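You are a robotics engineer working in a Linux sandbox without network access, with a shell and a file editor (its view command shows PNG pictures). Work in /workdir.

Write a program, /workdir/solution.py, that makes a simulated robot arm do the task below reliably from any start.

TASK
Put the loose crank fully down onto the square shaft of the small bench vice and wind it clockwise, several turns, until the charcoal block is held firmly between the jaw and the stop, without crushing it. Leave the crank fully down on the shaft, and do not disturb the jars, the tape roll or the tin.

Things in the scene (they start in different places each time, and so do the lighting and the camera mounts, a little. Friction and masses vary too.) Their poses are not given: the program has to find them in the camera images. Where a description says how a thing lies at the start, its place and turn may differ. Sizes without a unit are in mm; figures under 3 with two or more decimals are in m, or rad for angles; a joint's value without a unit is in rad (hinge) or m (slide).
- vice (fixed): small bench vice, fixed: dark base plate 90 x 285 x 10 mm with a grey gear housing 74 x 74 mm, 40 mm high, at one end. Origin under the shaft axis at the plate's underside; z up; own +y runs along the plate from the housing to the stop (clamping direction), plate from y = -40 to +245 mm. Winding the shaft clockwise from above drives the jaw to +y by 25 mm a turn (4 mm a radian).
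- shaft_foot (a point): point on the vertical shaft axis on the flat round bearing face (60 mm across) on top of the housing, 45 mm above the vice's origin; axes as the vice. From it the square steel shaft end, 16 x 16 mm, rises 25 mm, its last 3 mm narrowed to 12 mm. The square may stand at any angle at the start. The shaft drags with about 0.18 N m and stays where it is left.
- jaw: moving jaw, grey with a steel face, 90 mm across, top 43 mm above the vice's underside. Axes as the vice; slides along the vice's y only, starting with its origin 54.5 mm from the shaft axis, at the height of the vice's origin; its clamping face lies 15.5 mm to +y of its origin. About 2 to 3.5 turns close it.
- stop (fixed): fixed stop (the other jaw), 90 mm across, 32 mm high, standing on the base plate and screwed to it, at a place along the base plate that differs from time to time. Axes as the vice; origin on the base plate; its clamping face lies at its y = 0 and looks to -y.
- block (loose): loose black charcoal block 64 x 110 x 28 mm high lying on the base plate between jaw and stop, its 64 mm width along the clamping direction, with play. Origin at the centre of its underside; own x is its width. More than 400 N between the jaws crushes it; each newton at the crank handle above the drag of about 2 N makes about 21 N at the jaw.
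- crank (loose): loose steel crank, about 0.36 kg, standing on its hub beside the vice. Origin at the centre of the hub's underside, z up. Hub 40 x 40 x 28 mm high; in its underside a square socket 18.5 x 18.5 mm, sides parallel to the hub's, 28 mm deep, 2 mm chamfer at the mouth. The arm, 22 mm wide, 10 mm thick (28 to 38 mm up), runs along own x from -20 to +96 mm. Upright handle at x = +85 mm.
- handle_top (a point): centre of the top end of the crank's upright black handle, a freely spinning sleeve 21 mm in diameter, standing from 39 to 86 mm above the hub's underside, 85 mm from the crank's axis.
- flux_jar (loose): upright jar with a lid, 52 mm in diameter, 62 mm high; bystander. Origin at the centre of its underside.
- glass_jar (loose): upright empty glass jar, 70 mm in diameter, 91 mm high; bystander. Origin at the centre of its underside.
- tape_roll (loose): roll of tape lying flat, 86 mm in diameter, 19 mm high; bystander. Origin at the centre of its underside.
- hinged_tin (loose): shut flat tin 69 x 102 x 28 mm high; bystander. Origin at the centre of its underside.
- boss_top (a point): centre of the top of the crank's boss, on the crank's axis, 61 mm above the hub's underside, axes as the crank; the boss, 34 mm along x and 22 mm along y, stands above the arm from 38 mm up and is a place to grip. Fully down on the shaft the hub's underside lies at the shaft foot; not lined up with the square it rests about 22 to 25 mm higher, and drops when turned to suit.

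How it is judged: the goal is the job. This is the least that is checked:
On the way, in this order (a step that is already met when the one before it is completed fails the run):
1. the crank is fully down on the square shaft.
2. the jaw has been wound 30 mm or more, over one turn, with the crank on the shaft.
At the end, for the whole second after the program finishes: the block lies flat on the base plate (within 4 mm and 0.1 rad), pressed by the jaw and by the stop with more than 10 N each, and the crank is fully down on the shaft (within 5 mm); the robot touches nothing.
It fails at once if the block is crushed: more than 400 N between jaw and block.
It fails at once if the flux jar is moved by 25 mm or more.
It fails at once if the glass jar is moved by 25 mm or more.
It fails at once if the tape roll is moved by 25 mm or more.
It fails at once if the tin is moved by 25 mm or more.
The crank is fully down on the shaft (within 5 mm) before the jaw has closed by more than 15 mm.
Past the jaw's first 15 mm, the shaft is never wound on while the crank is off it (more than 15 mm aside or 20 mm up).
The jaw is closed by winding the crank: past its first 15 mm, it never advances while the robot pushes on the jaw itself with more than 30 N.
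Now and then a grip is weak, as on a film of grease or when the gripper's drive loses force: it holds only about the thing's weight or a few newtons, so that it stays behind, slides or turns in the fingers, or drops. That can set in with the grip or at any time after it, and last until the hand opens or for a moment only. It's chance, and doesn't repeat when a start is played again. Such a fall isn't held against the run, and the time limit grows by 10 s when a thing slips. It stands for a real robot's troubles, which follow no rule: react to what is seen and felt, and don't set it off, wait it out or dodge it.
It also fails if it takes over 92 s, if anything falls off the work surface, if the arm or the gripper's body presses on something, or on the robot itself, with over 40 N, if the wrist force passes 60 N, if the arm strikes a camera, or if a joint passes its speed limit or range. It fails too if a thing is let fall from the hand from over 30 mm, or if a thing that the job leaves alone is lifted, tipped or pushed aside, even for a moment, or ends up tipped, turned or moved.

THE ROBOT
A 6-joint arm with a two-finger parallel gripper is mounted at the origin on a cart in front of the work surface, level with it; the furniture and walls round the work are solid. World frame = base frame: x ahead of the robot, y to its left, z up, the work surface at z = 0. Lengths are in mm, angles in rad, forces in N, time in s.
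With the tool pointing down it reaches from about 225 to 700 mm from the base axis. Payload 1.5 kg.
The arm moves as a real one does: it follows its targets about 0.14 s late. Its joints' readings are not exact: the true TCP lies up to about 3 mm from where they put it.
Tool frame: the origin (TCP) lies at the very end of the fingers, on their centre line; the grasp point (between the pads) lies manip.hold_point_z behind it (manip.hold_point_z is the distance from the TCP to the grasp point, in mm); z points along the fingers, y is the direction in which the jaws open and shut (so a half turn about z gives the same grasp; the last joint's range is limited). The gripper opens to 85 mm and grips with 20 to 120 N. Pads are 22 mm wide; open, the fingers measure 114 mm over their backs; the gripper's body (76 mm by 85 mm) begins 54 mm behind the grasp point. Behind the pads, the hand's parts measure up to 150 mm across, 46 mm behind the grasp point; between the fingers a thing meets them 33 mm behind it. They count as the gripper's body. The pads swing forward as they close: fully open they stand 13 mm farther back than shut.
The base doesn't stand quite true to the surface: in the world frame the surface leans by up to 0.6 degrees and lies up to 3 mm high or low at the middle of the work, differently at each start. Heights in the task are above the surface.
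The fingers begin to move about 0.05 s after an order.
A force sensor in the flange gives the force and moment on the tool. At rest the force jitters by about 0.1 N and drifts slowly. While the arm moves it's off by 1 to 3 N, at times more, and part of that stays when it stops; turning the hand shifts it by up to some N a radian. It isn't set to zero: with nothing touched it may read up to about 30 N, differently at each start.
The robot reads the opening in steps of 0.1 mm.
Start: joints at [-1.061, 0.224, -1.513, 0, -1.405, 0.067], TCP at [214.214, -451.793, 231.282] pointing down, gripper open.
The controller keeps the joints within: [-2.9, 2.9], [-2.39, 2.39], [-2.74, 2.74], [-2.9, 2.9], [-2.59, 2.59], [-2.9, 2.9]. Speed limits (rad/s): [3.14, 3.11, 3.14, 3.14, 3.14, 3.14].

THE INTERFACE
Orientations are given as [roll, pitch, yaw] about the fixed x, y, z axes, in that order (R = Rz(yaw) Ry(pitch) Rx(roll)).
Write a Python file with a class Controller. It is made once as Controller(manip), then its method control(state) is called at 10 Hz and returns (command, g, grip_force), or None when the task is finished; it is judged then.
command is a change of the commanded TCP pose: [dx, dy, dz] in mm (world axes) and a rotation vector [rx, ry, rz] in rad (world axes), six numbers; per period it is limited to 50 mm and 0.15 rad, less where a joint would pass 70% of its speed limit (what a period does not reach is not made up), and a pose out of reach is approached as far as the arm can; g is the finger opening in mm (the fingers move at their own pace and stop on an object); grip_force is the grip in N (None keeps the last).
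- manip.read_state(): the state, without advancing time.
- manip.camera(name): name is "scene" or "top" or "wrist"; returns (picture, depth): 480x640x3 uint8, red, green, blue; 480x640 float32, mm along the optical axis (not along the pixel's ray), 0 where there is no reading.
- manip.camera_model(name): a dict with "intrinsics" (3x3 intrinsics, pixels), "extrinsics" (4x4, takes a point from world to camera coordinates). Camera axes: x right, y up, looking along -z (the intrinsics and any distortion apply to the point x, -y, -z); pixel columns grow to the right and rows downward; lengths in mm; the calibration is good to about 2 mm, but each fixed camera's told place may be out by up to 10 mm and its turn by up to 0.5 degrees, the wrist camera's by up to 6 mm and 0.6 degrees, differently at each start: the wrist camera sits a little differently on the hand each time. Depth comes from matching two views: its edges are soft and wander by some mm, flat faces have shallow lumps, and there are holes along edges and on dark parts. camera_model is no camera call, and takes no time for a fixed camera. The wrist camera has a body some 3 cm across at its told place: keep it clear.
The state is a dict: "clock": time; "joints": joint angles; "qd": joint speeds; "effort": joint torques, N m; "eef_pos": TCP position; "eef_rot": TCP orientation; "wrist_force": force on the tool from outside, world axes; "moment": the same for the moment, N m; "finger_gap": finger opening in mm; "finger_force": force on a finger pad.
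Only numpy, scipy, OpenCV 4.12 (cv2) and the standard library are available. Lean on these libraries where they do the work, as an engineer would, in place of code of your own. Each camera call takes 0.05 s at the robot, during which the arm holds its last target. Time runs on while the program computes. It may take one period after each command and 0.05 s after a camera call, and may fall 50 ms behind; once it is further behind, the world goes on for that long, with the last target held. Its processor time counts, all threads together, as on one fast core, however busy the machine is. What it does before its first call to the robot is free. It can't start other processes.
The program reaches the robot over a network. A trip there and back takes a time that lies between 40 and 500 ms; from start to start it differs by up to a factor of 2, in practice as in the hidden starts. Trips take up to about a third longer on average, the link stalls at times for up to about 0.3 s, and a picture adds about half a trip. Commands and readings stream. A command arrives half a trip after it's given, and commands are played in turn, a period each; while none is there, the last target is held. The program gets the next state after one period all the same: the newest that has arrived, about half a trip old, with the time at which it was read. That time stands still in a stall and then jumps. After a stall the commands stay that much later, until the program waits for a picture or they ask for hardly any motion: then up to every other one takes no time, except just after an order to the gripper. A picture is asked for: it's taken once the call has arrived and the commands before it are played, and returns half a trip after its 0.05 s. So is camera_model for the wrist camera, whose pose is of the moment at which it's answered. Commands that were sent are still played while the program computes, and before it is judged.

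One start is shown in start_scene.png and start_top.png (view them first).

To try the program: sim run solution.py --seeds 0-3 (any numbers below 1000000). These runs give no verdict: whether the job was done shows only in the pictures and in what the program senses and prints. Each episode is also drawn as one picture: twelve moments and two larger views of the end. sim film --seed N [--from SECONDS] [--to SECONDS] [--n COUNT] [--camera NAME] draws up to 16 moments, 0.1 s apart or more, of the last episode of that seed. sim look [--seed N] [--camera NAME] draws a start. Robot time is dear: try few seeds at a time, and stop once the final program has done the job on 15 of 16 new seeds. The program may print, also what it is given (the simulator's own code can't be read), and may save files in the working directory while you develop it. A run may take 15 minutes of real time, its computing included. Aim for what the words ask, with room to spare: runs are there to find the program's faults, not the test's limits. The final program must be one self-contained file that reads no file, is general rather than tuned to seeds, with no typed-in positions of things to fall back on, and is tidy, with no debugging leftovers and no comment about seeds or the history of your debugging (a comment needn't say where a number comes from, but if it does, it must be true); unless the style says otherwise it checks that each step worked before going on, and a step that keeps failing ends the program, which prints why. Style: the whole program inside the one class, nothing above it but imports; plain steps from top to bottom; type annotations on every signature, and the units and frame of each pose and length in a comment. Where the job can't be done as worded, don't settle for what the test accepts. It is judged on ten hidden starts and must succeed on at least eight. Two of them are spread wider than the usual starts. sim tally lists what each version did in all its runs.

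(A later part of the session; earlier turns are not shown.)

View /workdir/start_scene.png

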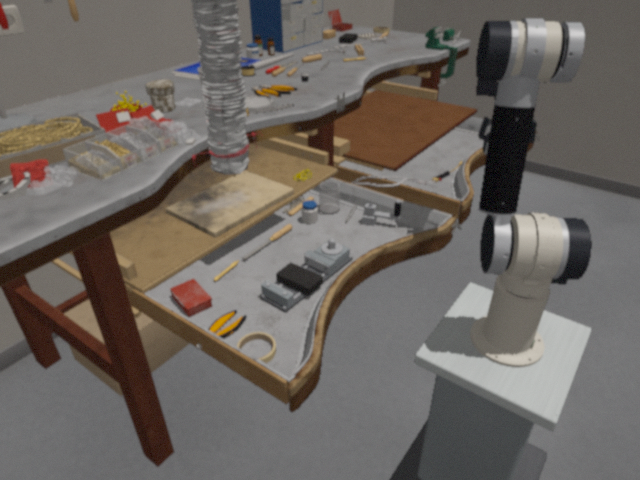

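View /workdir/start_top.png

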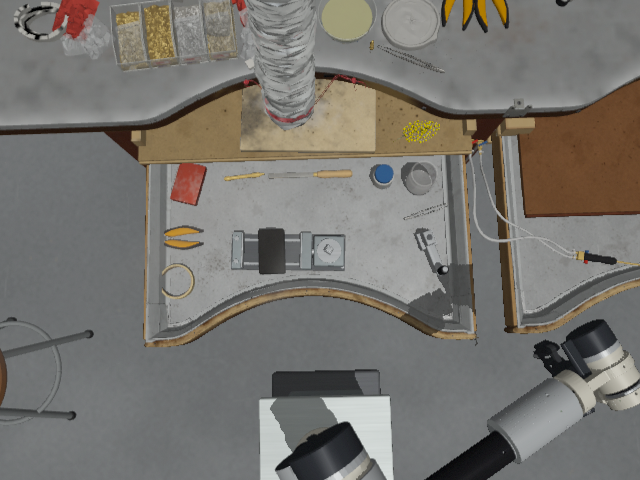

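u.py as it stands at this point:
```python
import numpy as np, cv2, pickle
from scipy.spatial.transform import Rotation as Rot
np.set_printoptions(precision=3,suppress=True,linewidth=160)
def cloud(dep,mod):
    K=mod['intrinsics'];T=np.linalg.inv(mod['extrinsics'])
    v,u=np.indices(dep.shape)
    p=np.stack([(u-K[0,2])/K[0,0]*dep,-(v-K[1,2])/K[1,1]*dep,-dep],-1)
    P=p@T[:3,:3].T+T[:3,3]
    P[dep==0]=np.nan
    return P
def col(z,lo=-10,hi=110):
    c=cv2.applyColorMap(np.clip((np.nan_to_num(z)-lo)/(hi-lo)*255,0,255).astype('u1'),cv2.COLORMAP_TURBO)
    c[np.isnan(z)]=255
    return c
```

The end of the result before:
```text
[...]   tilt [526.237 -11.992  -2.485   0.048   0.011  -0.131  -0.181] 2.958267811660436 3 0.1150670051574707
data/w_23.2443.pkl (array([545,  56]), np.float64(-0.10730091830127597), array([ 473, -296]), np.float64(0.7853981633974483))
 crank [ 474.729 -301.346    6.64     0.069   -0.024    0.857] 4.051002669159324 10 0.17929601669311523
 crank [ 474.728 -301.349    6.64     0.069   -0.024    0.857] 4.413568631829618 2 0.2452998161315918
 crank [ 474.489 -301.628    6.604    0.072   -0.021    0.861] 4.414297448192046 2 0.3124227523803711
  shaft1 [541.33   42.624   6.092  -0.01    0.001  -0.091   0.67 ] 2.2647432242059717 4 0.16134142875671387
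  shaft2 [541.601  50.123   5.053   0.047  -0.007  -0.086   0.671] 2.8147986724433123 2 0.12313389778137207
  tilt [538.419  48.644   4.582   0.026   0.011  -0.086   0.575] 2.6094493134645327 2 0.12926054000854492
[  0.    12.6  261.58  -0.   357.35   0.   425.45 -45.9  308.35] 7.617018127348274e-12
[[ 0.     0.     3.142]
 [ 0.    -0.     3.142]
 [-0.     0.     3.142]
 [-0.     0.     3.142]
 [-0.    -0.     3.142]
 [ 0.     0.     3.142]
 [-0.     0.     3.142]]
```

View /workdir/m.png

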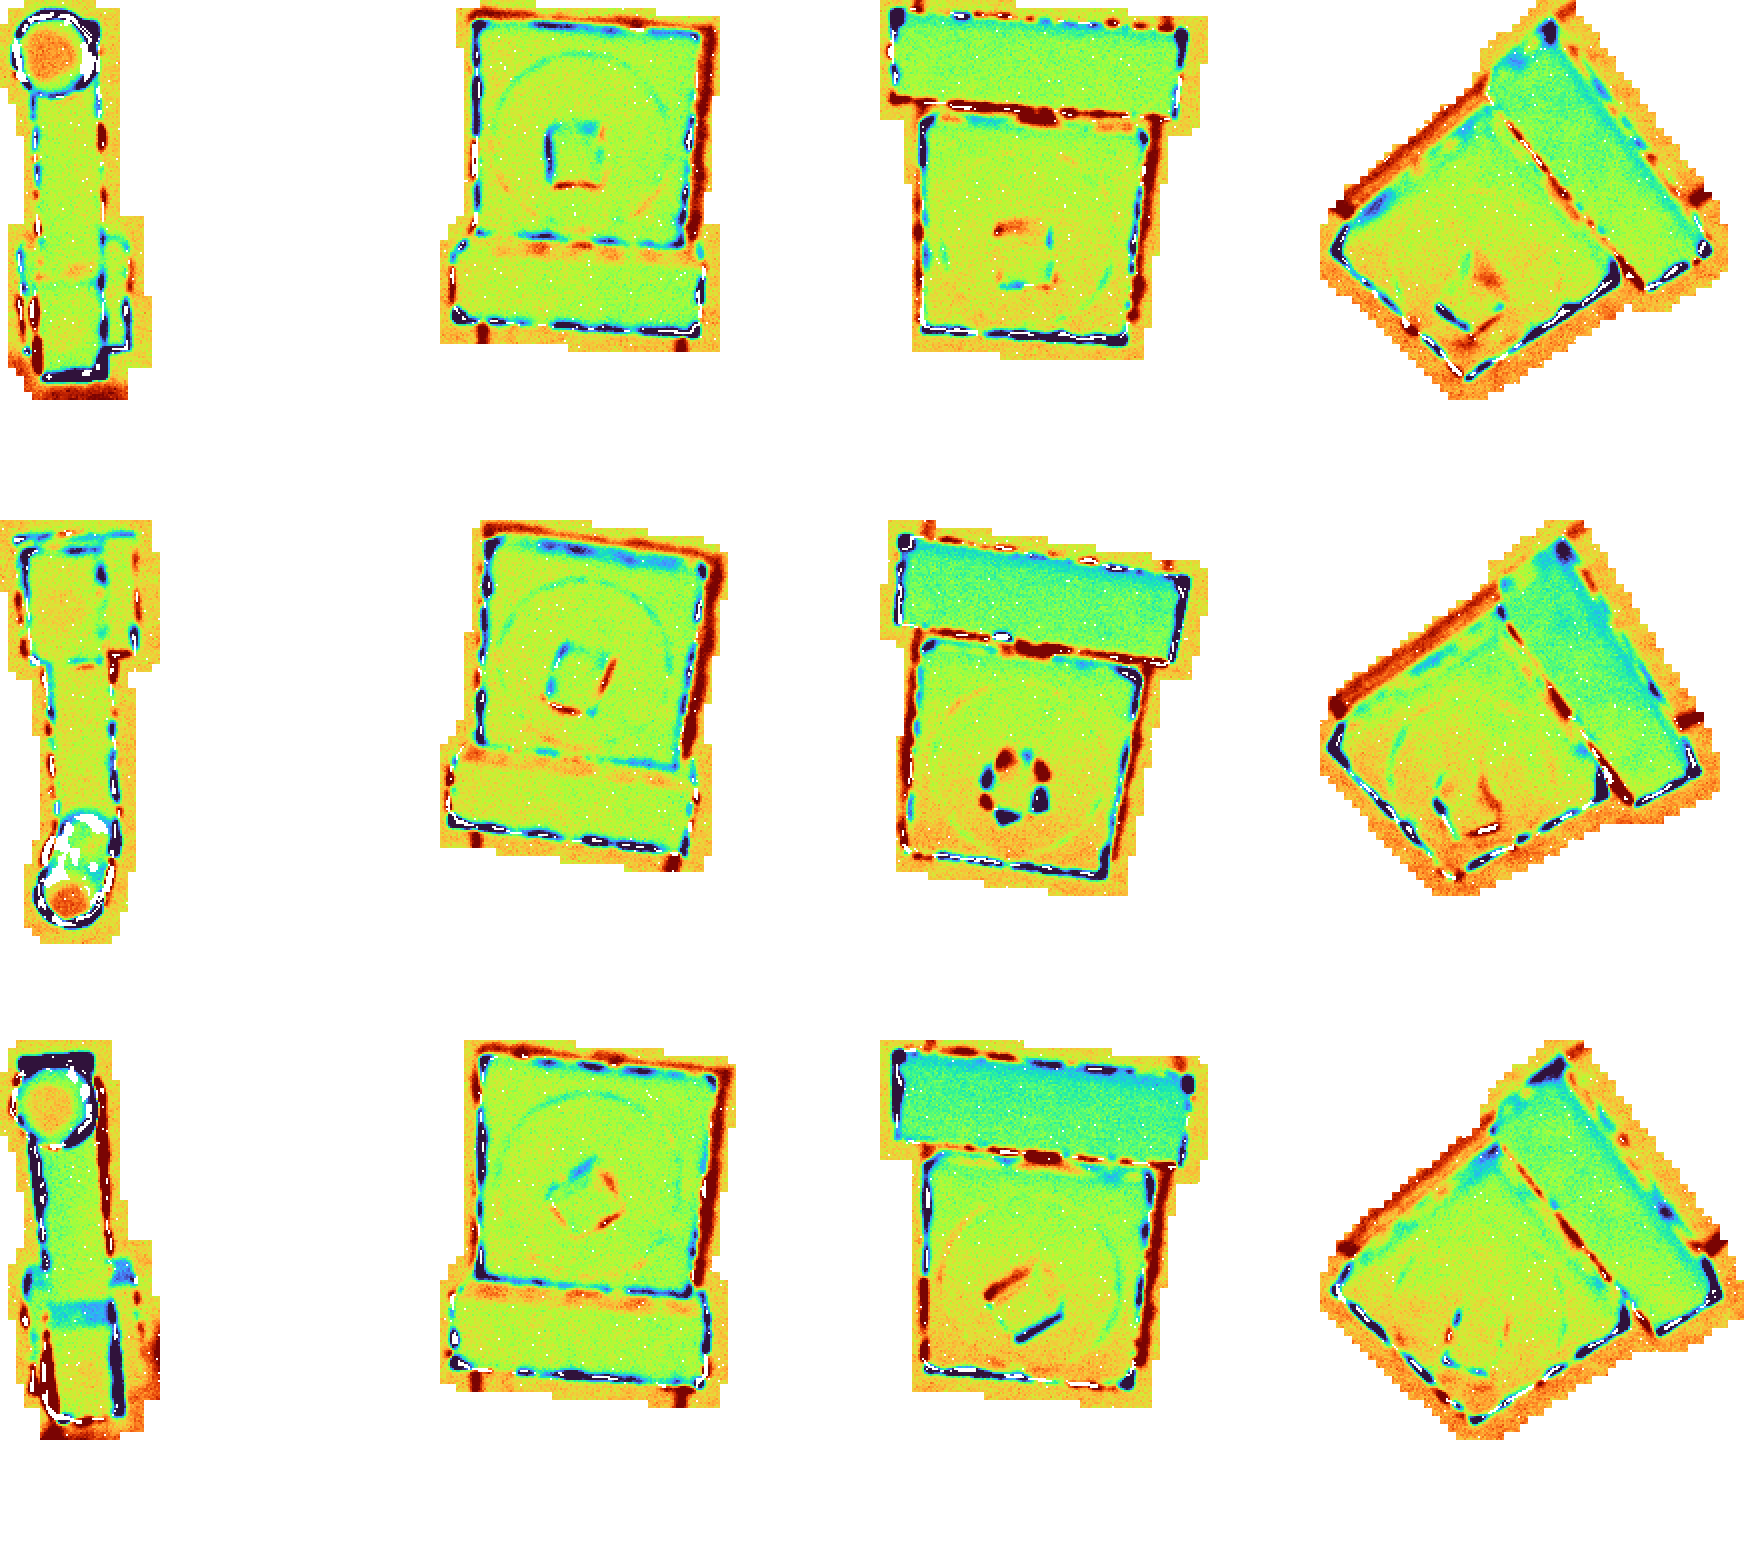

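```bash
cd /workdir; cat > simple.py <<'E'
from u import *
import glob
def level(P):
    q=P[::6,::6].reshape(-1,3);q=q[np.abs(q[:,2])<15]
    A=np.c_[q[:,:2],np.ones(len(q))];c=np.array([0,0,np.median(q[:,2])])
    for tol in (5,3,1.5,1,1):
        k=np.abs(A@c-q[:,2])<tol;c=np.linalg.lstsq(A[k],q[k,2],rcond=None)[0]
    return c,np.std((A@c-q[:,2])[k])
def face(P,H,c,r,h,tol=4):
    for i in range(4):
        k=(np.linalg.norm(P[...,:2]-c,axis=-1)<r)&(abs(H-h)<tol);c=P[k][:,:2].mean(0)
    return c,P[k],H[k]
def ortho(pic,pl,c,a,h,S=5,w=(60,60)):
    im,dep,mod=pic[:3];K=mod['intrinsics'];E=mod['extrinsics']
    y,x=np.mgrid[-w[1]:w[1]:1/S,-w[0]:w[0]:1/S]
    X=c[0]+np.cos(a)*x-np.sin(a)*y;Y=c[1]+np.sin(a)*x+np.cos(a)*y;Z=pl[0]*X+pl[1]*Y+pl[2]+h
    q=np.stack([X,Y,Z],-1)@E[:3,:3].T+E[:3,3]
    u=K[0,2]+K[0,0]*q[...,0]/-q[...,2];v=K[1,2]-K[0,0]*q[...,1]/-q[...,2]
    return cv2.remap(im[...,::-1],u.astype('f4'),v.astype('f4'),cv2.INTER_CUBIC)
if __name__=='__main__':
  rows=[]
  for f in sorted(glob.glob('data/w_*')):
    d=pickle.load(open(f,'rb'));vp,va,cp,ca=d['est'];print(f);row=[]
    for nm in ('crank','shaft1','shaft2','tilt','stop'):
        P=cloud(*d[nm][1:3]);pl,sd=level(P);H=P[...,2]-P[...,:2]@pl[:2]-pl[2]
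        if nm=='crank':
            b,_,h=face(P,H,cp,22,61);t,_,h2=face(P,H,cp+85*np.array([np.cos(ca),np.sin(ca)]),20,86,6);a=np.arctan2(*(t-b)[::-1])
            print(nm,pl,sd,b,np.median(h),np.median(h2),np.linalg.norm(t-b),a)
            for c,hh in((b,61),(t,87)):
                o=ortho(d[nm],pl,c,a,hh,8,(20,20));cv2.circle(o,(160,160),56,(0,0,255));row.append(o)
        elif nm!='stop':
            c,Q,h=face(P,H,vp,25,68,6);z=(Q[:,:2]-c)@[1,1j];a=np.angle(-(z**4).sum())/4
            c2,Q2,h2=face(P,H,c,33,45,2)
            print(nm,pl,sd,c,a,np.median(h),np.median(h2),len(Q),abs((z**4).sum())/(abs(z)**4).sum())
            o=ortho(d[nm],pl,c,a,70,8,(20,20));cv2.rectangle(o,(112,112),(208,208),(0,0,255));row.append(o)
            if nm=='shaft2':c0=c
        if nm in('shaft2','stop'):
            L=(P[...,:2]-c0)@Rot.from_euler('z',va).as_matrix()[:2,:2]
            k=(abs(L[...,0])<15)&(H<60);y=L[...,1][k];h=H[k]
            print(' prof',[(yy,round(float(np.median(h[abs(y-yy)<.5])),1)) for yy in range(30,260,2) if (abs(y-yy)<.5).sum()>3])
    rows.append(np.hstack(row))
  cv2.imwrite('m.png',np.vstack(rows))
E
python3 simple.py
```

View /workdir/m.png

```text
data/w_0.2411.pkl
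crank [-0.001  0.005 -1.751] 0.513528215181463 [ 488.448 -284.198] 61.02410712634764 88.04397510537866 82.20946497658234 1.8302116849289733
shaft1 [-0.002  0.005  0.399] 0.5098948846206115 [611.004  15.941] -0.0029105443855302325 68.48841332682831 45.02831474273067 599 0.4123651230743006
shaft2 [ 0.001  0.008 -1.823] 0.5035993871355663 [616.621  28.028] -0.021517129355324002 68.69450026807101 45.01598317377433 642 0.4064388370569296
 prof [(30, 40.3), (32, 39.9), (34, 39.0), (36, 34.4), (38, 20.9), (40, 30.3), (42, 38.1), (44, 42.6), (46, 43.1), (48, 42.9), (50, 43.1), (52, 43.1), (54, 43.0), (56, 43.1), (58, 43.1), (60, 43.0), (62, 43.0), (64, 42.5), (66, 41.2), (68, 38.1), (70, 24.1), (72, 11.8), (74, 10.3), (76, 10.2), (78, 10.4), (80, 10.4), (82, 10.4), (84, 10.2), (86, 10.2), (88, 10.1), (90, 10.1), (92, 9.9), (94, 10.0), (96, 10.2), (98, 10.5), (100, 10.3), (102, 10.1), (104, 10.4), (106, 10.3), (108, 10.1), (110, 10.2), (112, 25.5), (114, 37.4), (116, 37.7), (118, 37.9), (120, 37.9)]
tilt [ 0.002  0.008 -2.903] 0.5153286343967082 [611.447  28.374] 0.044410172073095874 67.92388598128814 45.074751118557444 563 0.32588997417174353
 prof [(30, 41.3), (32, 39.9), (34, 39.5), (36, 38.7), (38, 37.7), (40, 38.8), (42, 40.1), (44, 41.8), (46, 42.5), (48, 42.9), (50, 42.7), (52, 42.8), (54, 42.9), (56, 42.9), (58, 43.1), (60, 42.9), (62, 42.8), (64, 42.6), (66, 41.8), (68, 40.0), (70, 26.6), (72, 10.3), (74, 10.0), (76, 10.2), (78, 9.8), (80, 10.0), (82, 10.0), (84, 10.0), (86, 10.2), (88, 10.0), (90, 10.0), (92, 9.8), (94, 9.7), (96, 9.8), (98, 9.9), (100, 11.4), (102, 14.5), (104, 16.7), (106, 20.6), (108, 24.3), (110, 27.6), (112, 30.7), (114, 34.3), (116, 37.0), (118, 37.9), (120, 38.3), (122, 38.2), (124, 38.2), (126, 37.9), (128, 38.1), (130, 38.0), (132, 38.0), (134, 38.3), (136, 38.3), (138, 38.3), (140, 38.2), (142, 38.2), (144, 38.2), (146, 38.2), (148, 38.2), (150, 38.2), (152, 38.3), (154, 38.1), (156, 38.0), (158, 37.9), (160, 38.0), (162, 37.9), (164, 38.0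), (166, 38.1), (168, 38.2), (170, 38.1), (172, 37.9), (174, 37.0), (176, 27.7), (178, 10.3), (180, 10.2), (182, 10.3), (184, 10.1), (186, 10.1), (188, 9.9), (190, 9.7), (192, 10.0), (194, 10.1), (196, 12.9), (198, 24.7), (200, 34.8), (202, 40.1), (204, 41.4), (206, 41.8), (208, 41.9), (210, 41.8), (212, 42.0), (214, 42.2), (216, 41.9), (218, 42.2), (220, 42.1), (222, 41.8), (224, 41.2), (226, 23.3), (228, 10.8), (230, 10.0), (232, 10.3), (234, 10.2), (236, 10.0), (238, 10.2), (240, 10.4), (242, 10.0), (244, 6.7), (246, 1.4), (248, 0.1), (250, -0.0), (252, 0.3), (254, 0.1), (256, 0.1), (258, 0.2)]
data/w_11.7049.pkl
crank [-0.006 -0.01  -1.184] 0.5078668102606572 [ 503.785 -250.869] 61.01499431086749 86.86322866938659 83.1463154223645 2.2478227891303155
shaft1 [-0.006 -0.005  0.991] 0.5146847737571286 [516.484  -9.522] -0.25470133668583644 68.51610924456534 44.82024401179467 577 0.26938012165362357
shaft2 [ 0.011 -0.007 -8.251] 0.5062027369500604 [523.372 -15.238] -0.30693598442062087 68.43759658166671 44.91797000272235 571 0.43420671008117034
 prof [(30, 40.0), (32, 39.8), (34, 38.5), (36, 30.3), (38, 22.8), (40, 34.1), (42, 41.4), (44, 42.7), (46, 42.8), (48, 43.2), (50, 43.1), (52, 43.1), (54, 43.1), (56, 43.0), (58, 43.1), (60, 42.9), (62, 43.0), (64, 42.0), (66, 40.7), (68, 31.3), (70, 15.1), (72, 10.7), (74, 10.3), (76, 10.2), (78, 10.0), (80, 10.1), (82, 10.4), (84, 10.3), (86, 10.1), (88, 10.2), (90, 10.5), (92, 10.4), (94, 10.2), (96, 10.3), (98, 10.2), (100, 14.6), (102, 36.2), (104, 37.8), (106, 37.9), (108, 38.1), (110, 37.9), (112, 37.9), (114, 37.9), (116, 38.0), (118, 38.2), (120, 37.9), (122, 38.1), (124, 37.9)]
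tilt [ 0.011 -0.001 -6.223] 0.5191624608113075 [524.471 -11.685] -0.3822242062014131 67.86586640079122 44.84517954067797 542 0.3620896033636392
 prof [(30, 41.0), (32, 39.7), (34, 39.1), (36, 38.0), (38, 38.3), (40, 39.3), (42, 41.5), (44, 42.9), (46, 43.0), (48, 42.8), (50, 43.1), (52, 42.9), (54, 42.9), (56, 43.1), (58, 42.9), (60, 43.0), (62, 42.8), (64, 42.5), (66, 41.6), (68, 27.0), (70, 29.1), (72, 10.1), (74, 10.0), (76, 9.9), (78, 9.9), (80, 10.1), (82, 10.2), (84, 10.0), (86, 10.3), (88, 10.9), (90, 13.1), (92, 19.1), (94, 19.4), (96, 24.0), (98, 26.5), (100, 27.5), (102, 32.4), (104, 34.9), (106, 37.0), (108, 37.6), (110, 37.5), (112, 37.4), (114, 37.8), (116, 37.8), (118, 37.8), (120, 37.9), (122, 37.8), (124, 38.0), (126, 37.8), (128, 37.6), (130, 37.7), (132, 37.7), (134, 37.8), (136, 37.7), (138, 37.9), (140, 37.8), (142, 38.0), (144, 38.0), (146, 38.2), (148, 37.8), (150, 38.0), (152, 37.8), (154, 37.8), (156, 37.8), (158, 37.9), (160, 37.8), (162, 37.7), (164, 36.2), (166, 19.2), (168, 10.3), (170, 10.1), (172, 9.8), (174, 9.9), (176, 9.7), (178, 10.0), (180, 9.9), (182, 10.2), (184, 9.9), (186, 10.3), (188, 10.0), (190, 10.2), (192, 10.2), (194, 9.8), (196, 9.8), (198, 10.0), (200, 10.0), (202, 10.0), (204, 9.9), (206, 10.0), (208, 10.2), (210, 11.4), (212, 17.0), (214, 34.2), (216, 39.8), (218, 40.9), (220, 41.8), (222, 42.0), (224, 41.8), (226, 41.9), (228, 42.1), (230, 41.7), (232, 41.7), (234, 42.0), (236, 42.0), (238, 38.1), (240, 22.5), (242, 10.6), (244, 3.8), (246, 0.3), (248, -0.0), (250, -0.1), (252, -0.1), (254, -0.1), (256, 0.0), (258, -0.1)]
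data/w_23.2443.pkl
crank [-0.    -0.005  5.784] 0.5127649811779073 [ 476.323 -303.004] 61.16055311835626 87.80333771787241 83.04049712089446 0.8273786354678832
shaft1 [ 0.01  -0.007  1.149] 0.5127077559792357 [540.602  42.369] 0.5310348636808371 68.74500997100625 45.091102339612654 740 0.32151585010167577
shaft2 [ 0.001 -0.007  6.129] 0.5018265645497211 [540.922  50.327] 0.5840259424068242 68.80025500278022 45.085075970021535 665 0.37273154578241646
 prof [(30, 40.3), (32, 39.8), (34, 38.7), (36, 31.4), (38, 27.4), (40, 33.4), (42, 41.3), (44, 43.0), (46, 43.1), (48, 43.0), (50, 43.1), (52, 43.3), (54, 43.1), (56, 43.2), (58, 43.1), (60, 42.9), (62, 43.3), (64, 42.4), (66, 41.2), (68, 30.7), (70, 11.4), (72, 10.4), (74, 10.3), (76, 10.1), (78, 9.9), (80, 10.0), (82, 10.2), (84, 10.0), (86, 10.0), (88, 10.0), (90, 10.2), (92, 10.1), (94, 10.1), (96, 10.1), (98, 9.9), (100, 10.1), (102, 10.2), (104, 10.1), (106, 10.4), (108, 29.6), (110, 37.5), (112, 37.9), (114, 38.0), (116, 38.0), (118, 38.0), (120, 38.0), (122, 37.9), (124, 37.9), (126, 38.0), (128, 37.8)]
tilt [ 0.006 -0.011  3.039] 0.512824914005452 [537.351  49.929] 0.40375912972607625 68.61302375729183 45.19395266007344 537 0.21752940864890358
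 prof [(30, 40.2), (32, 39.8), (34, 38.9), (36, 37.9), (38, 38.6), (40, 39.7), (42, 40.9), (44, 42.0), (46, 42.7), (48, 43.2), (50, 43.3), (52, 43.0), (54, 42.9), (56, 43.1), (58, 43.2), (60, 43.0), (62, 43.0), (64, 42.6), (66, 41.6), (68, 25.2), (70, 25.3), (72, 9.8), (74, 10.3), (76, 10.1), (78, 10.5), (80, 10.1), (82, 10.1), (84, 10.1), (86, 10.1), (88, 9.9), (90, 10.0), (92, 10.8), (94, 12.4), (96, 15.1), (98, 17.7), (100, 21.4), (102, 24.3), (104, 27.4), (106, 29.9), (108, 32.7), (110, 35.2), (112, 37.2), (114, 37.7), (116, 38.0), (118, 38.0), (120, 38.0), (122, 38.1), (124, 38.3), (126, 38.0), (128, 38.1), (130, 38.1), (132, 38.2), (134, 38.1), (136, 38.1), (138, 38.1), (140, 38.1), (142, 38.0), (144, 38.1), (146, 38.0), (148, 38.1), (150, 38.2), (152, 38.1), (154, 38.1), (156, 38.1), (158, 38.2), (160, 38.1), (162, 38.0), (164, 38.3), (166, 38.2), (168, 37.9), (170, 37.0), (172, 21.2), (174, 10.4), (176, 10.3), (178, 10.4), (180, 10.3), (182, 10.1), (184, 10.1), (186, 10.5), (188, 12.7), (190, 17.4), (192, 25.9), (194, 33.0), (196, 39.9), (198, 41.5), (200, 42.0), (202, 42.1), (204, 42.0), (206, 41.8), (208, 42.0), (210, 42.1), (212, 42.4), (214, 42.4), (216, 42.5), (218, 41.7), (220, 31.7), (222, 10.7), (224, 10.1), (226, 10.5), (228, 10.5), (230, 10.2), (232, 10.2), (234, 10.3), (236, 10.1), (238, 10.1), (240, 10.0), (242, 8.8), (244, 2.8), (246, 0.1), (248, 0.2), (250, 0.5), (252, 0.1), (254, 0.6), (256, 0.5), (258, 0.6)]
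```

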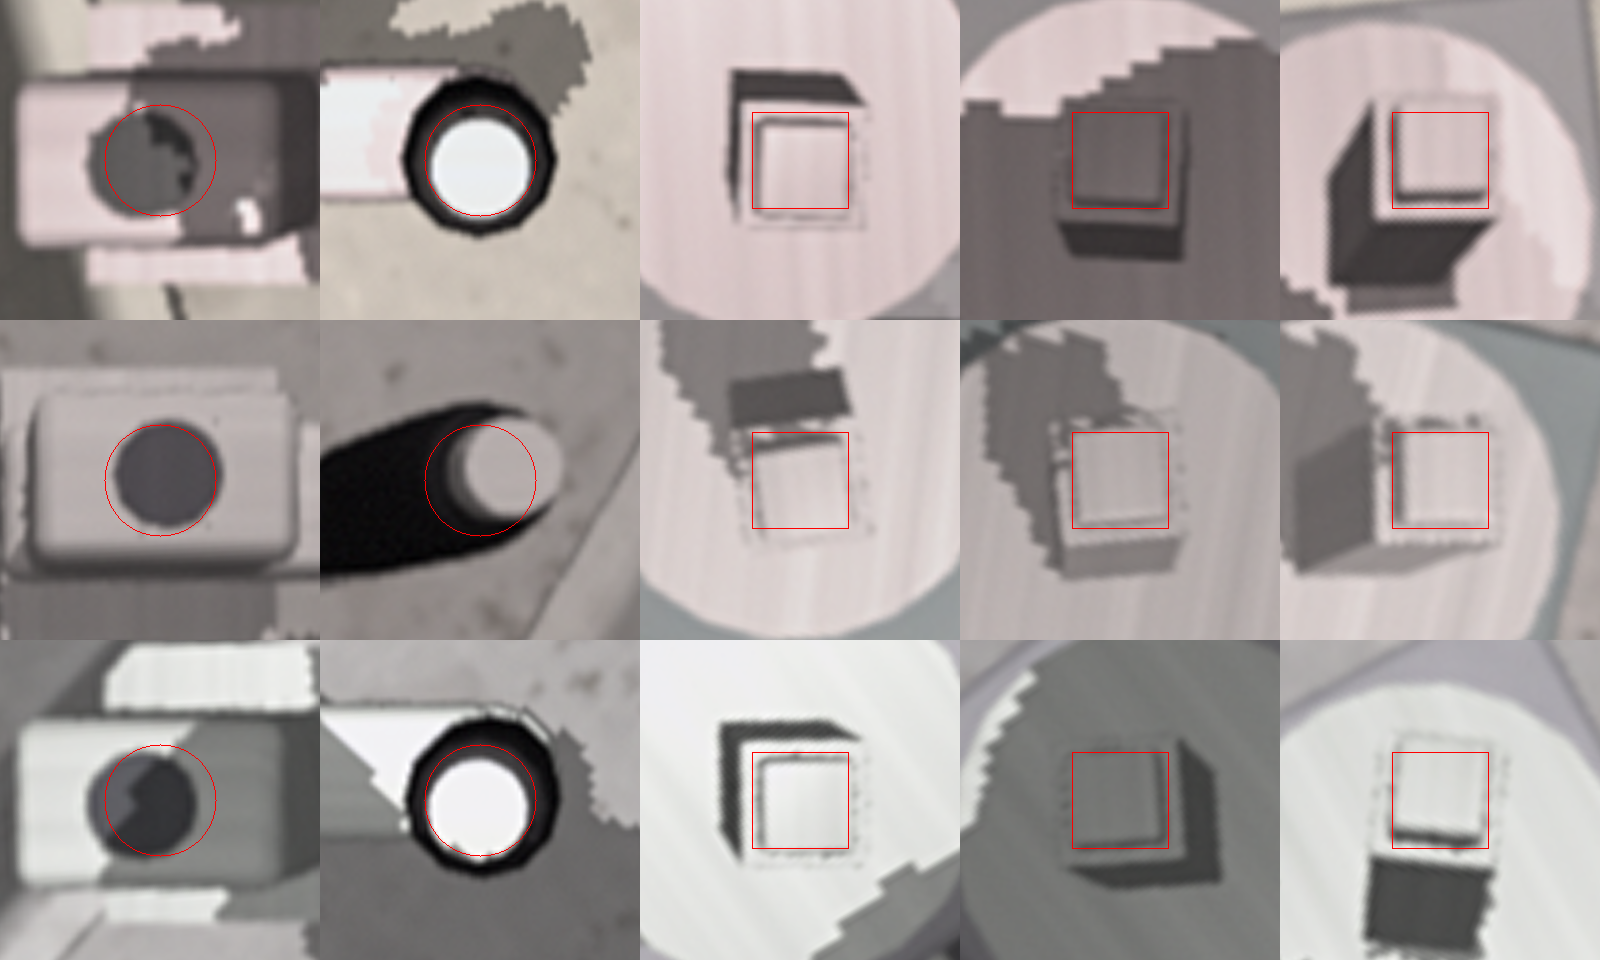

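```bash
cd /workdir; python3 -c "
from simple import *
I=np.zeros((800,1600,3),'u1')
d=pickle.load(open('data/w_0.2411.pkl','rb'))
for nm,c in (('shaft1',(0,0,255)),('shaft2',(0,255,0)),('stop',(255,0,0)),('tilt',(255,255,255))):
    P=cloud(*d[nm][1:3]);pl,sd=level(P);P[...,2]-=P[...,:2]@pl[:2]+pl[2];P=P.reshape(-1,3)
    k=(P[:,0]>650)&(P[:,0]<849)&(abs(P[:,1]-30)<120)&(P[:,2]>-10)&(P[:,2]<189);Q=P[k]
    I[((189-Q[:,2])*4).astype(int),((Q[:,0]-650)*4).astype(int)]=c
    for z in (85,95,105,115): 
        q=(abs(Q[:,2]-z)<3)&(Q[:,0]>700)
        if q.sum():print(nm,z,np.percentile(Q[q,0],2))
P=cloud(*d['crank'][1:3]);pl,sd=level(P);P[...,2]-=P[...,:2]@pl[:2]+pl[2];P=P.reshape(-1,3)
k=(P[:,1]>-399)&(P[:,1]<-200)&(abs(P[:,0]-500)<50)&(P[:,2]>-10)&(P[:,2]<189);Q=P[k]
I[((189-Q[:,2])*4).astype(int),800+((Q[:,1]+399)*4).astype(int)]=255
I[::80]//=2;I[36::80]+=50;I[:,::80]+=50
cv2.imwrite('m.png',I)
"
```

View /workdir/m.png

```text
shaft1 85 717.7170878006084
shaft1 95 719.4814092598142
shaft1 105 726.4435974580782
shaft1 115 729.9048061588063
shaft2 85 723.3584287652384
shaft2 95 725.0908278549292
shaft2 105 732.4851751023348
shaft2 115 737.0825584613942
stop 85 722.4881447295968
stop 95 724.4715430243701
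stop 105 725.4115803768866
stop 115 742.5605539350831
tilt 85 718.8887982642239
tilt 95 721.7438821772217
tilt 105 726.1011473062371
tilt 115 734.8543521843833
```

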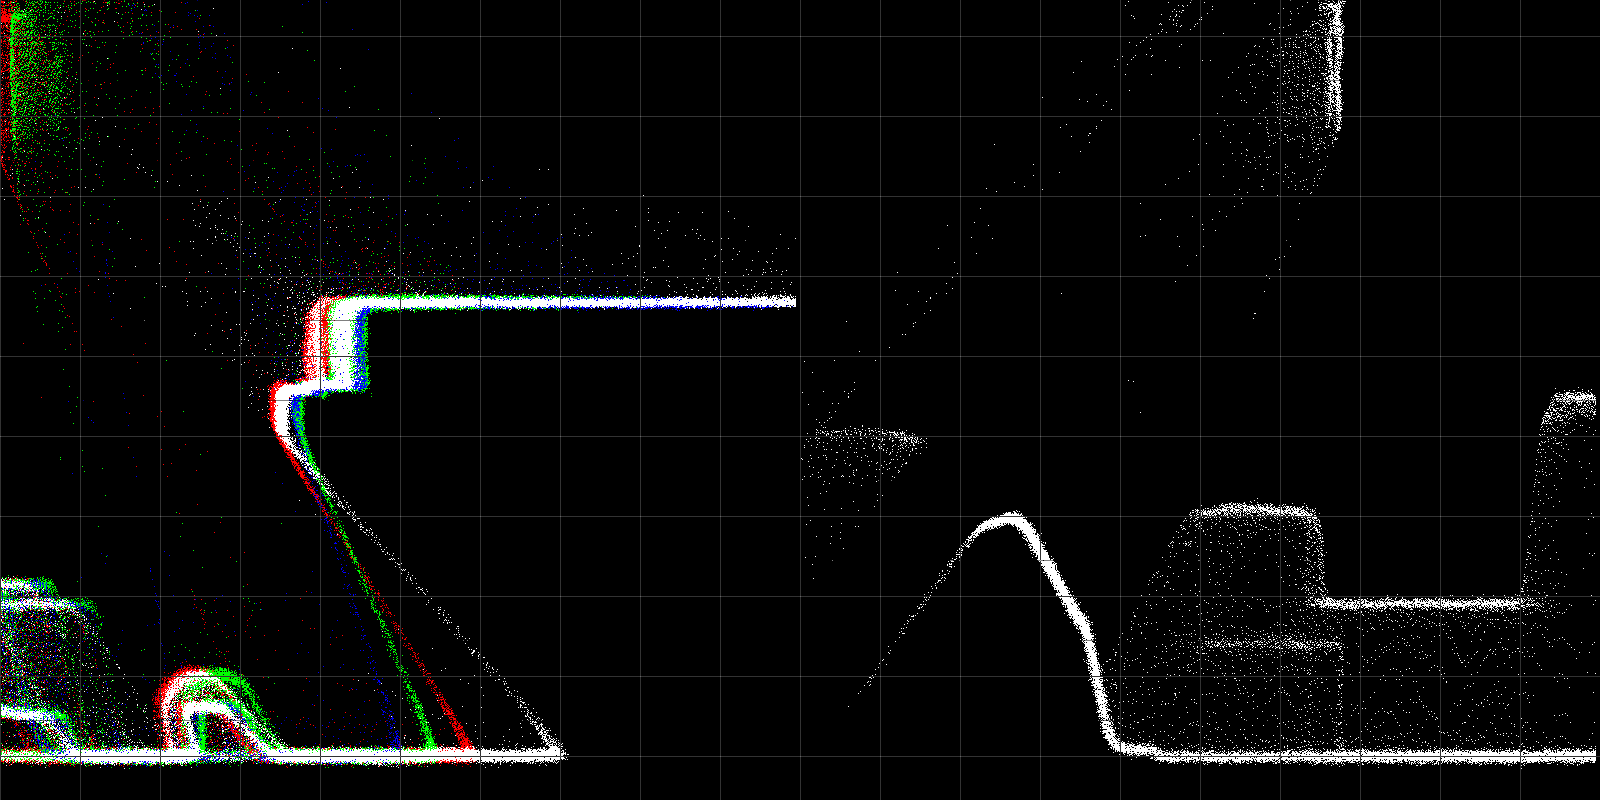

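```bash
cd /workdir; cat > solution.py <<'E'
from typing import Any, Generator, Optional

import cv2
import numpy as np
from scipy.spatial.transform import Rotation


class Controller:
    PERIOD = 0.1
    CRANK_MAP = [(-32, 108, -24, 24, 0), (-32, 32, -32, 32, 0), (-20, 20, -20, 20, 28),
                 (-20, 96, -11, 11, 38), (-17, 17, -11, 11, 61), (76, 94, -9, 9, 86)]
    VICE_MAP = [(-70, 70, -60, 230, 0), (-45, 45, -40, 230, 10), (-45, 45, 90, 215, 28),
                (-37, 37, -37, 37, 42), (-8, 8, -8, 8, 70), (-45, 45, 45, 70, 43)]
    RADIUS = 85.0
    LEAD = 25 / (2 * np.pi)

    def __init__(self, manip):
        self.manip = manip
        self.opening = 36.0
        self.grip = 40.0
        self.camera_error = np.zeros(3)
        self.steps = self.run()

    def control(self, state):
        self.state = state
        try:
            return next(self.steps, None)
        except RuntimeError as reason:
            print(f"Stopped: {reason}")
            return None

    def note(self, *a):
        pass

    def run(self):
        vice, crank = self.survey()
        state = self.manip.read_state()
        self.pose = np.r_[state["eef_pos"], state["eef_rot"]]
        self.pose[3] %= 2 * np.pi
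        camera = np.linalg.inv(self.manip.camera_model("wrist")["extrinsics"])[:3, 3]
        self.camera_place = self.turn(self.pose).inv().apply(camera - self.pose[:3])
        yield from self.measure_vice(vice)
        yield from self.pick(crank)
        yield from self.insert()
        yield from self.take_handle()
        yield from self.wind()

    def survey(self):
        picture, depth = self.manip.camera("top")
        model = self.manip.camera_model("top")
        points = self.cloud(depth, model)
        points[..., 2] -= np.median(points[np.abs(points[..., 2]) < 25, 2])
        return self.match(points, self.VICE_MAP), self.match(points, self.CRANK_MAP)

    def measure_vice(self, vice):
        shafts, squares, slopes = [], [], []
        for yaw in (-np.pi / 2, np.pi / 2):
            points, plane = yield from self.look(vice[:2], 120, yaw)
            centre, face = self.face(points, vice[:2], 25, 68, 8)
            shafts.append(np.r_[centre, plane @ np.r_[centre, 1]])
            squares.append(np.mean(((face[:, :2] - centre) @ [1, 1j]) ** 4))
            slopes.append(plane[:2])
            self.note("shaft", shafts[-1], np.angle(-squares[-1]) / 4, np.radians(cv2.minAreaRect(face[:, :2].astype("f4"))[2]), len(face), plane)
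        self.foot = np.mean(shafts, axis=0) + [0, 0, 45]
        self.square = np.angle(-np.sum(squares)) / 4
        self.slope = np.mean(slopes, axis=0)
        guess = vice[:2] + 216 * self.unit(vice[2] + np.pi / 2)
        points, plane = yield from self.look(guess, 120, np.pi / 2)
        points[..., 2] = cv2.medianBlur(np.nan_to_num(points[..., 2]).astype("f4"), 5)
        centre, face = self.face(points, guess, 65, 43, 3)
        self.travel = np.linalg.norm(centre - shafts[1][:2]) - 13 - 64 - 70
        self.camera_error[:2] = self.turn(self.pose).inv().apply(shafts[1] - shafts[0])[:2] / 2
        self.note("vice", self.foot, self.square, self.slope, "travel", self.travel, len(face), cv2.minAreaRect(face[:, :2].astype("f4")), self.camera_error)

    def pick(self, crank):
        bearing = np.arctan2(crank[1], crank[0])
        yaw = self.nearest(crank[2], bearing + 1.17, np.pi)
        points, plane = yield from self.look(crank[:2], 120, yaw)
        boss, face = self.face(points, crank[:2], 24, 61, 8)
        along = np.linalg.norm(points[..., :2] - boss, axis=-1)
        points[(along < 32) | (along > 55)] = np.nan
        arm, f2 = self.face(points, boss + 43 * self.unit(crank[2]), 22, 38, 5)
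        heading = np.arctan2(*(arm - boss)[::-1])
        floor = plane @ np.r_[boss, 1]
        self.note("crank", crank, boss, heading, len(face), len(f2), floor)
        yaw = self.nearest(heading, yaw, np.pi)
        grasp = np.r_[boss + 5 * self.unit(heading), 37 + floor / 2, np.pi, 0, yaw]
        self.held = self.turn(grasp).inv().apply(np.r_[boss, floor] - grasp[:3])
        self.held_yaw = heading - yaw
        yield from self.move(self.at_height(grasp, 80))
        yield from self.move(grasp, 100)
        yield from self.settle()
        self.note("before grip", self.state["wrist_force"])
        yield from self.close(100)
        self.note("gripped", self.state["finger_gap"], self.state["wrist_force"])
        yield from self.move(self.at_height(grasp, grasp[2] + 100))

    def insert(self):
        yaw = self.nearest(self.square, np.clip(self.pose[5], 1.7, 1.9), np.pi / 2)
        seat = np.r_[self.foot, np.pi, 0, yaw]
        seat[:3] -= self.turn(seat).apply(self.held)
        yield from self.move(self.at_height(seat, self.pose[2]))
        yield from self.settle()
        self.scan()
        yield from self.move(self.at_height(seat, seat[2] + 30), 100)
        yield from self.settle()
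        zero = self.state["wrist_force"]
        self.note("insert")
        while self.pose[2] > seat[2] - 4:
            force = self.state["wrist_force"] - zero
            self.note("  i", self.state["eef_pos"] - seat[:3], self.pose[2] - seat[2], force)
            if force[2] > 8:
                break
            yield self.command(self.pose + np.r_[np.clip(0.03 * force[:2], -0.4, 0.4), -1.5 if self.pose[2] > seat[2] + 3 else -0.5, 0, 0, 0])
        for _ in range(4):
            yield self.command(self.pose)
            self.note("  i", self.state["eef_pos"] - seat[:3], self.pose[2] - seat[2], self.state["wrist_force"] - zero)
        if self.state["eef_pos"][2] > seat[2] + 6:
            raise RuntimeError("not down")
        yield from self.release()
        self.heading = yaw + self.held_yaw
        yield from self.move(self.at_height(self.pose, 160))

    def take_handle(self):
        yaw = np.arctan2(self.foot[1], self.foot[0]) + 2.7
        guess = self.foot[:2] + self.RADIUS * self.unit(self.heading)
        points, plane = yield from self.look(guess, 175, yaw)
        handle, face = self.face(points, guess, 25, 131, 8)
        self.note("handle", handle - guess, np.linalg.norm(handle - self.foot[:2]), np.percentile(face[:, 2], [20, 50, 80]), len(face))
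        self.angle = self.nearest(np.arctan2(*(handle - self.foot[:2])[::-1]), self.heading, 2 * np.pi)
        grasp = np.r_[handle, self.foot[2] + 74, np.pi, 0.25, yaw]
        grasp[:3] += self.turn(grasp).apply([0, 0, self.manip.hold_point_z])
        yield from self.move(self.at_height(grasp, 145))
        yield from self.move(grasp, 100)
        yield from self.settle()
        self.zero = self.state["wrist_force"]
        yield from self.close(30)
        self.note("gripped", self.state["finger_gap"], self.state["wrist_force"] - self.zero)

    def wind(self):
        end = self.heading - 0.17 - self.travel / self.LEAD
        centre = self.pose[:3] - self.on_circle(self.angle)
        c0 = centre.copy()
        speed = 0.0
        while True:
            force = self.state["wrist_force"] - self.zero
            seen = np.arctan2(*(self.state["eef_pos"] - centre)[1::-1])
            radial, along = force[:2] @ self.unit(seen), force[:2] @ self.unit(seen + np.pi / 2)
            left = (self.angle - end) * self.RADIUS
            self.note("  w", np.array([left, (self.nearest(seen, self.angle, 2 * np.pi) - end) * 85, radial, along, force[2], self.state["finger_gap"], *(centre - c0)]))
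            if along > 11 or np.linalg.norm(force) > 30 or left < -60:
                break
            centre[:2] += 0.02 * radial * self.unit(seen)
            centre[2] += 0.01 * force[2]
            speed = min(speed + 15, 100, max(8, (left - 40) * 1.5))
            self.angle -= speed * self.PERIOD / self.RADIUS
            yield self.command(np.r_[centre + self.on_circle(self.angle), self.pose[3:]])
        for _ in range(10):
            yield self.command(self.pose)
            self.note("  h", (self.state["wrist_force"] - self.zero)[:2] @ self.unit(seen + np.pi / 2), self.state["eef_pos"] - self.pose[:3])
        yield from self.release()
        yield from self.move(self.at_height(self.pose, 175))
        yield from self.settle()
        self.note("end", self.state["wrist_force"] - self.zero)
        self.scan()

    def on_circle(self, angle):
        arm = self.RADIUS * self.unit(angle)
        return np.r_[arm, arm @ self.slope]

    # Motion
    def command(self, pose):
        change = np.r_[pose[:3] - self.pose[:3], (self.turn(pose) * self.turn(self.pose).inv()).as_rotvec()]
        self.pose = pose
        return change, self.opening, self.grip

    def move(self, goal, speed=350.0, pivot=(0, 0, 0)):
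        start, end = (p + np.r_[self.turn(p).apply(pivot), 0, 0, 0] for p in (self.pose, goal))
        duration = max(np.linalg.norm(goal[:3] - self.pose[:3]) / speed, np.linalg.norm(end[3:] - start[3:]) / 1.4, 0.1)
        count = int(np.ceil(duration / self.PERIOD))
        shares = np.cumsum(np.convolve(np.ones(count), np.ones(4))) / (4 * count)
        for share in shares:
            pose = start + share * (end - start)
            pose[:3] -= self.turn(pose).apply(pivot)
            yield self.command(pose)

    def settle(self):
        for _ in range(20):
            yield self.command(self.pose)
            if np.linalg.norm(self.state["eef_pos"] - self.pose[:3]) < 1.0 and np.abs(self.state["qd"]).max() < 0.015:
                return
        self.note("unsettled", self.state["eef_pos"] - self.pose[:3])

    def close(self, force):
        self.opening, self.grip = 0.0, force
        gaps = []
        for _ in range(20):
            yield self.command(self.pose)
            gaps.append(self.state["finger_gap"])
            self.note("  c", self.state["finger_gap"], self.state["finger_force"], self.state["wrist_force"])
            if len(gaps) > 2 and gaps[-1] < 30 and abs(gaps[-1] - gaps[-3]) < 0.3:
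                return

    def release(self):
        self.opening = 36.0
        for _ in range(20):
            yield self.command(self.pose)
            if self.state["finger_gap"] > 33:
                return

    # Vision
    def look(self, spot, height, yaw):
        goal = np.r_[spot, height, np.pi, 0, yaw]
        goal[:2] -= self.turn(goal).apply(self.camera_place - self.camera_error)[:2]
        yield from self.move(goal, pivot=self.camera_place * [1, 1, 0])
        yield from self.settle()
        points = self.scan()
        ground = points[::6, ::6].reshape(-1, 3)
        ground = ground[np.abs(ground[:, 2]) < 18]
        basis = np.c_[ground[:, :2], np.ones(len(ground))]
        plane = np.array([0, 0, np.median(ground[:, 2])])
        for band in (5, 3, 1.5, 1, 1):
            near = np.abs(basis @ plane - ground[:, 2]) < band
            plane = np.linalg.lstsq(basis[near], ground[near, 2], rcond=None)[0]
        points[..., 2] -= points[..., :2] @ plane[:2] + plane[2]
        return points, plane

    def scan(self):
        depth = self.manip.camera("wrist")[1]
        return self.cloud(depth, self.manip.camera_model("wrist")) - self.turn(self.pose).apply(self.camera_error)

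    @staticmethod
    def cloud(depth, model):
        k, place = model["intrinsics"], np.linalg.inv(model["extrinsics"])
        row, column = np.indices(depth.shape)
        rays = np.stack([(column - k[0, 2]) / k[0, 0], (k[1, 2] - row) / k[1, 1], -np.ones(depth.shape)], axis=-1)
        return (rays * np.where(depth > 0, depth, np.nan)[..., None]) @ place[:3, :3].T + place[:3, 3]

    @staticmethod
    def face(points, centre, radius, height, band):
        level = points[np.abs(points[..., 2] - height) < band]
        for _ in range(4):
            face = level[np.linalg.norm(level[:, :2] - centre, axis=1) < radius]
            centre = face[:, :2].mean(axis=0)
        return centre, face

    @staticmethod
    def match(points, boxes):
        cell, corner, size = 4.0, np.array([225, -500]), (135, 250)
        points = points[points[..., 2] < 130]
        index = np.round((points[:, :2] - corner) / cell).astype(int)
        inside = ((index >= 0) & (index < size)).all(axis=1)
        heights = np.full(size, -np.inf, "f4")
        np.maximum.at(heights, tuple(index[inside].T), points[inside, 2])
        seen = np.isfinite(heights).astype("f4")
        heights = np.clip(heights, -10, 100) * seen
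        reach = int(1.1 * np.abs(boxes).max() / cell) + 1
        grid = (np.mgrid[-reach:reach + 1, -reach:reach + 1].T @ [cell, 1j * cell]).T
        found = []
        for angle in np.linspace(-np.pi, np.pi, 48, endpoint=False):
            own = grid * np.exp(-1j * angle)
            shape, mask = np.zeros((2, *grid.shape), "f4")
            for x0, x1, y0, y1, height in boxes:
                part = (own.real >= x0) & (own.real <= x1) & (own.imag >= y0) & (own.imag <= y1)
                shape[part], mask[part] = height, 1
            shape = cv2.GaussianBlur(shape, (0, 0), 1)
            terms = ((heights ** 2, mask), (heights, -2 * mask * shape), (seen, mask * (shape ** 2 - 400)))
            cost = 400 + sum(cv2.filter2D(a, -1, b, borderType=cv2.BORDER_CONSTANT) for a, b in terms) / mask.sum()
            best = np.unravel_index(cost.argmin(), size)
            found.append((cost[best], *(corner + cell * np.array(best)), angle))
        return np.array(min(found)[1:])

    @staticmethod
    def turn(pose):
        return Rotation.from_euler("xyz", pose[3:])

    @staticmethod
    def unit(angle):
        return np.array([np.cos(angle), np.sin(angle)])

    @staticmethod
    def nearest(angle, target, period):
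        return angle + period * np.round((target - angle) / period)

    @staticmethod
    def at_height(pose, z):
        return np.r_[pose[:2], z, pose[3:]]
E
cat > devtail.py <<'E'

import pickle, os
np.set_printoptions(precision=3,suppress=True,linewidth=200)
Base=Controller
class Spy:
    def __init__(s,m): s.m=m;s.hold_point_z=m.hold_point_z;s.pics=[];s.owner=None
    def read_state(s): return s.m.read_state()
    def camera(s,n): r=s.m.camera(n);s.last=(n,*r);return r
    def camera_model(s,n):
        r=s.m.camera_model(n)
        if getattr(s,'last',None): s.pics.append((*s.last[1:],r,s.m.read_state(),s.last[0]));s.last=None
        return r
class Controller(Base):
    def __init__(s,m):
        s.spy=Spy(m);s.lines=[];s.log=[];super().__init__(s.spy)
    def note(s,*a):
        t=f"{s.state['clock']:.2f} "+' '.join(f'{x:.3f}' if isinstance(x,float) else str(x) for x in a);s.lines.append(t)
        if not str(a[0]).startswith('  '): print(t)
    def control(s,st):
        try: r=super().control(st)
        except Exception:
            import traceback;print(traceback.format_exc());r=None
        s.log.append((st,getattr(s,'pose',None),s.opening))
        if r is None or (st['clock']>88 and not hasattr(s,'dumped')):
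            s.dumped=1
            k=f'{abs(s.spy.pics[0][2]["extrinsics"][0,3]):.4f}';print('key',k,'end',st['clock'])
            pickle.dump({'pics':s.spy.pics,'log':s.log,'vars':{a:b for a,b in vars(s).items() if isinstance(b,(float,np.ndarray))}},open(f'data/r_{k}.pkl','wb'));open(f'data/r_{k}.txt','w').write('\n'.join(s.lines))
        return r
E
cat solution.py devtail.py > dev.py; sim run dev.py --seeds 11
```

```text
seed 11: ran (55.63 s, 0.67 s of it while the program computed)
  peaks (forces smoothed over 0.04 s; joint_speed as a share of its limit): {'wrist_N': 17.84, 'joint_speed': 0.58}
  printed:
    3.37 shaft [517.545  -7.724  -1.961] -0.351 1.202 835 [-0.005 -0.005  0.724]
    6.66 shaft [522.573 -17.006  -2.388] -0.384 1.196 920 [ 0.01  -0.007 -7.887]
    8.54 vice [520.059 -12.365  42.826] -0.368 [ 0.003 -0.006] travel 81.262 5796 ((554.9671630859375, 208.7162322998047), (23.69010353088379, 87.06973266601562), 82.35128784179688) [-4.641  2.514  0.   ]
    11.13 crank [ 497.    -252.       2.225] [ 508.433 -250.616] 2.235 2233 1587 -1.453
    13.07 before grip [-4.615  9.032 -3.521]
    13.57 gripped 20.094 [-5.159 11.099 14.246]
    17.05 insert
    22.95 handle [-0.148 -0.198] 84.762 [129.591 132.57  134.349] 902
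    25.33 gripped 19.788 [ 0.366 -0.592  1.502]
    54.03 end [0.085 0.568 0.167]
    key 11.7049 end 54.0333
seed 11 drawn, picture: /workdir/pics/film_17_11.png
1 run
```

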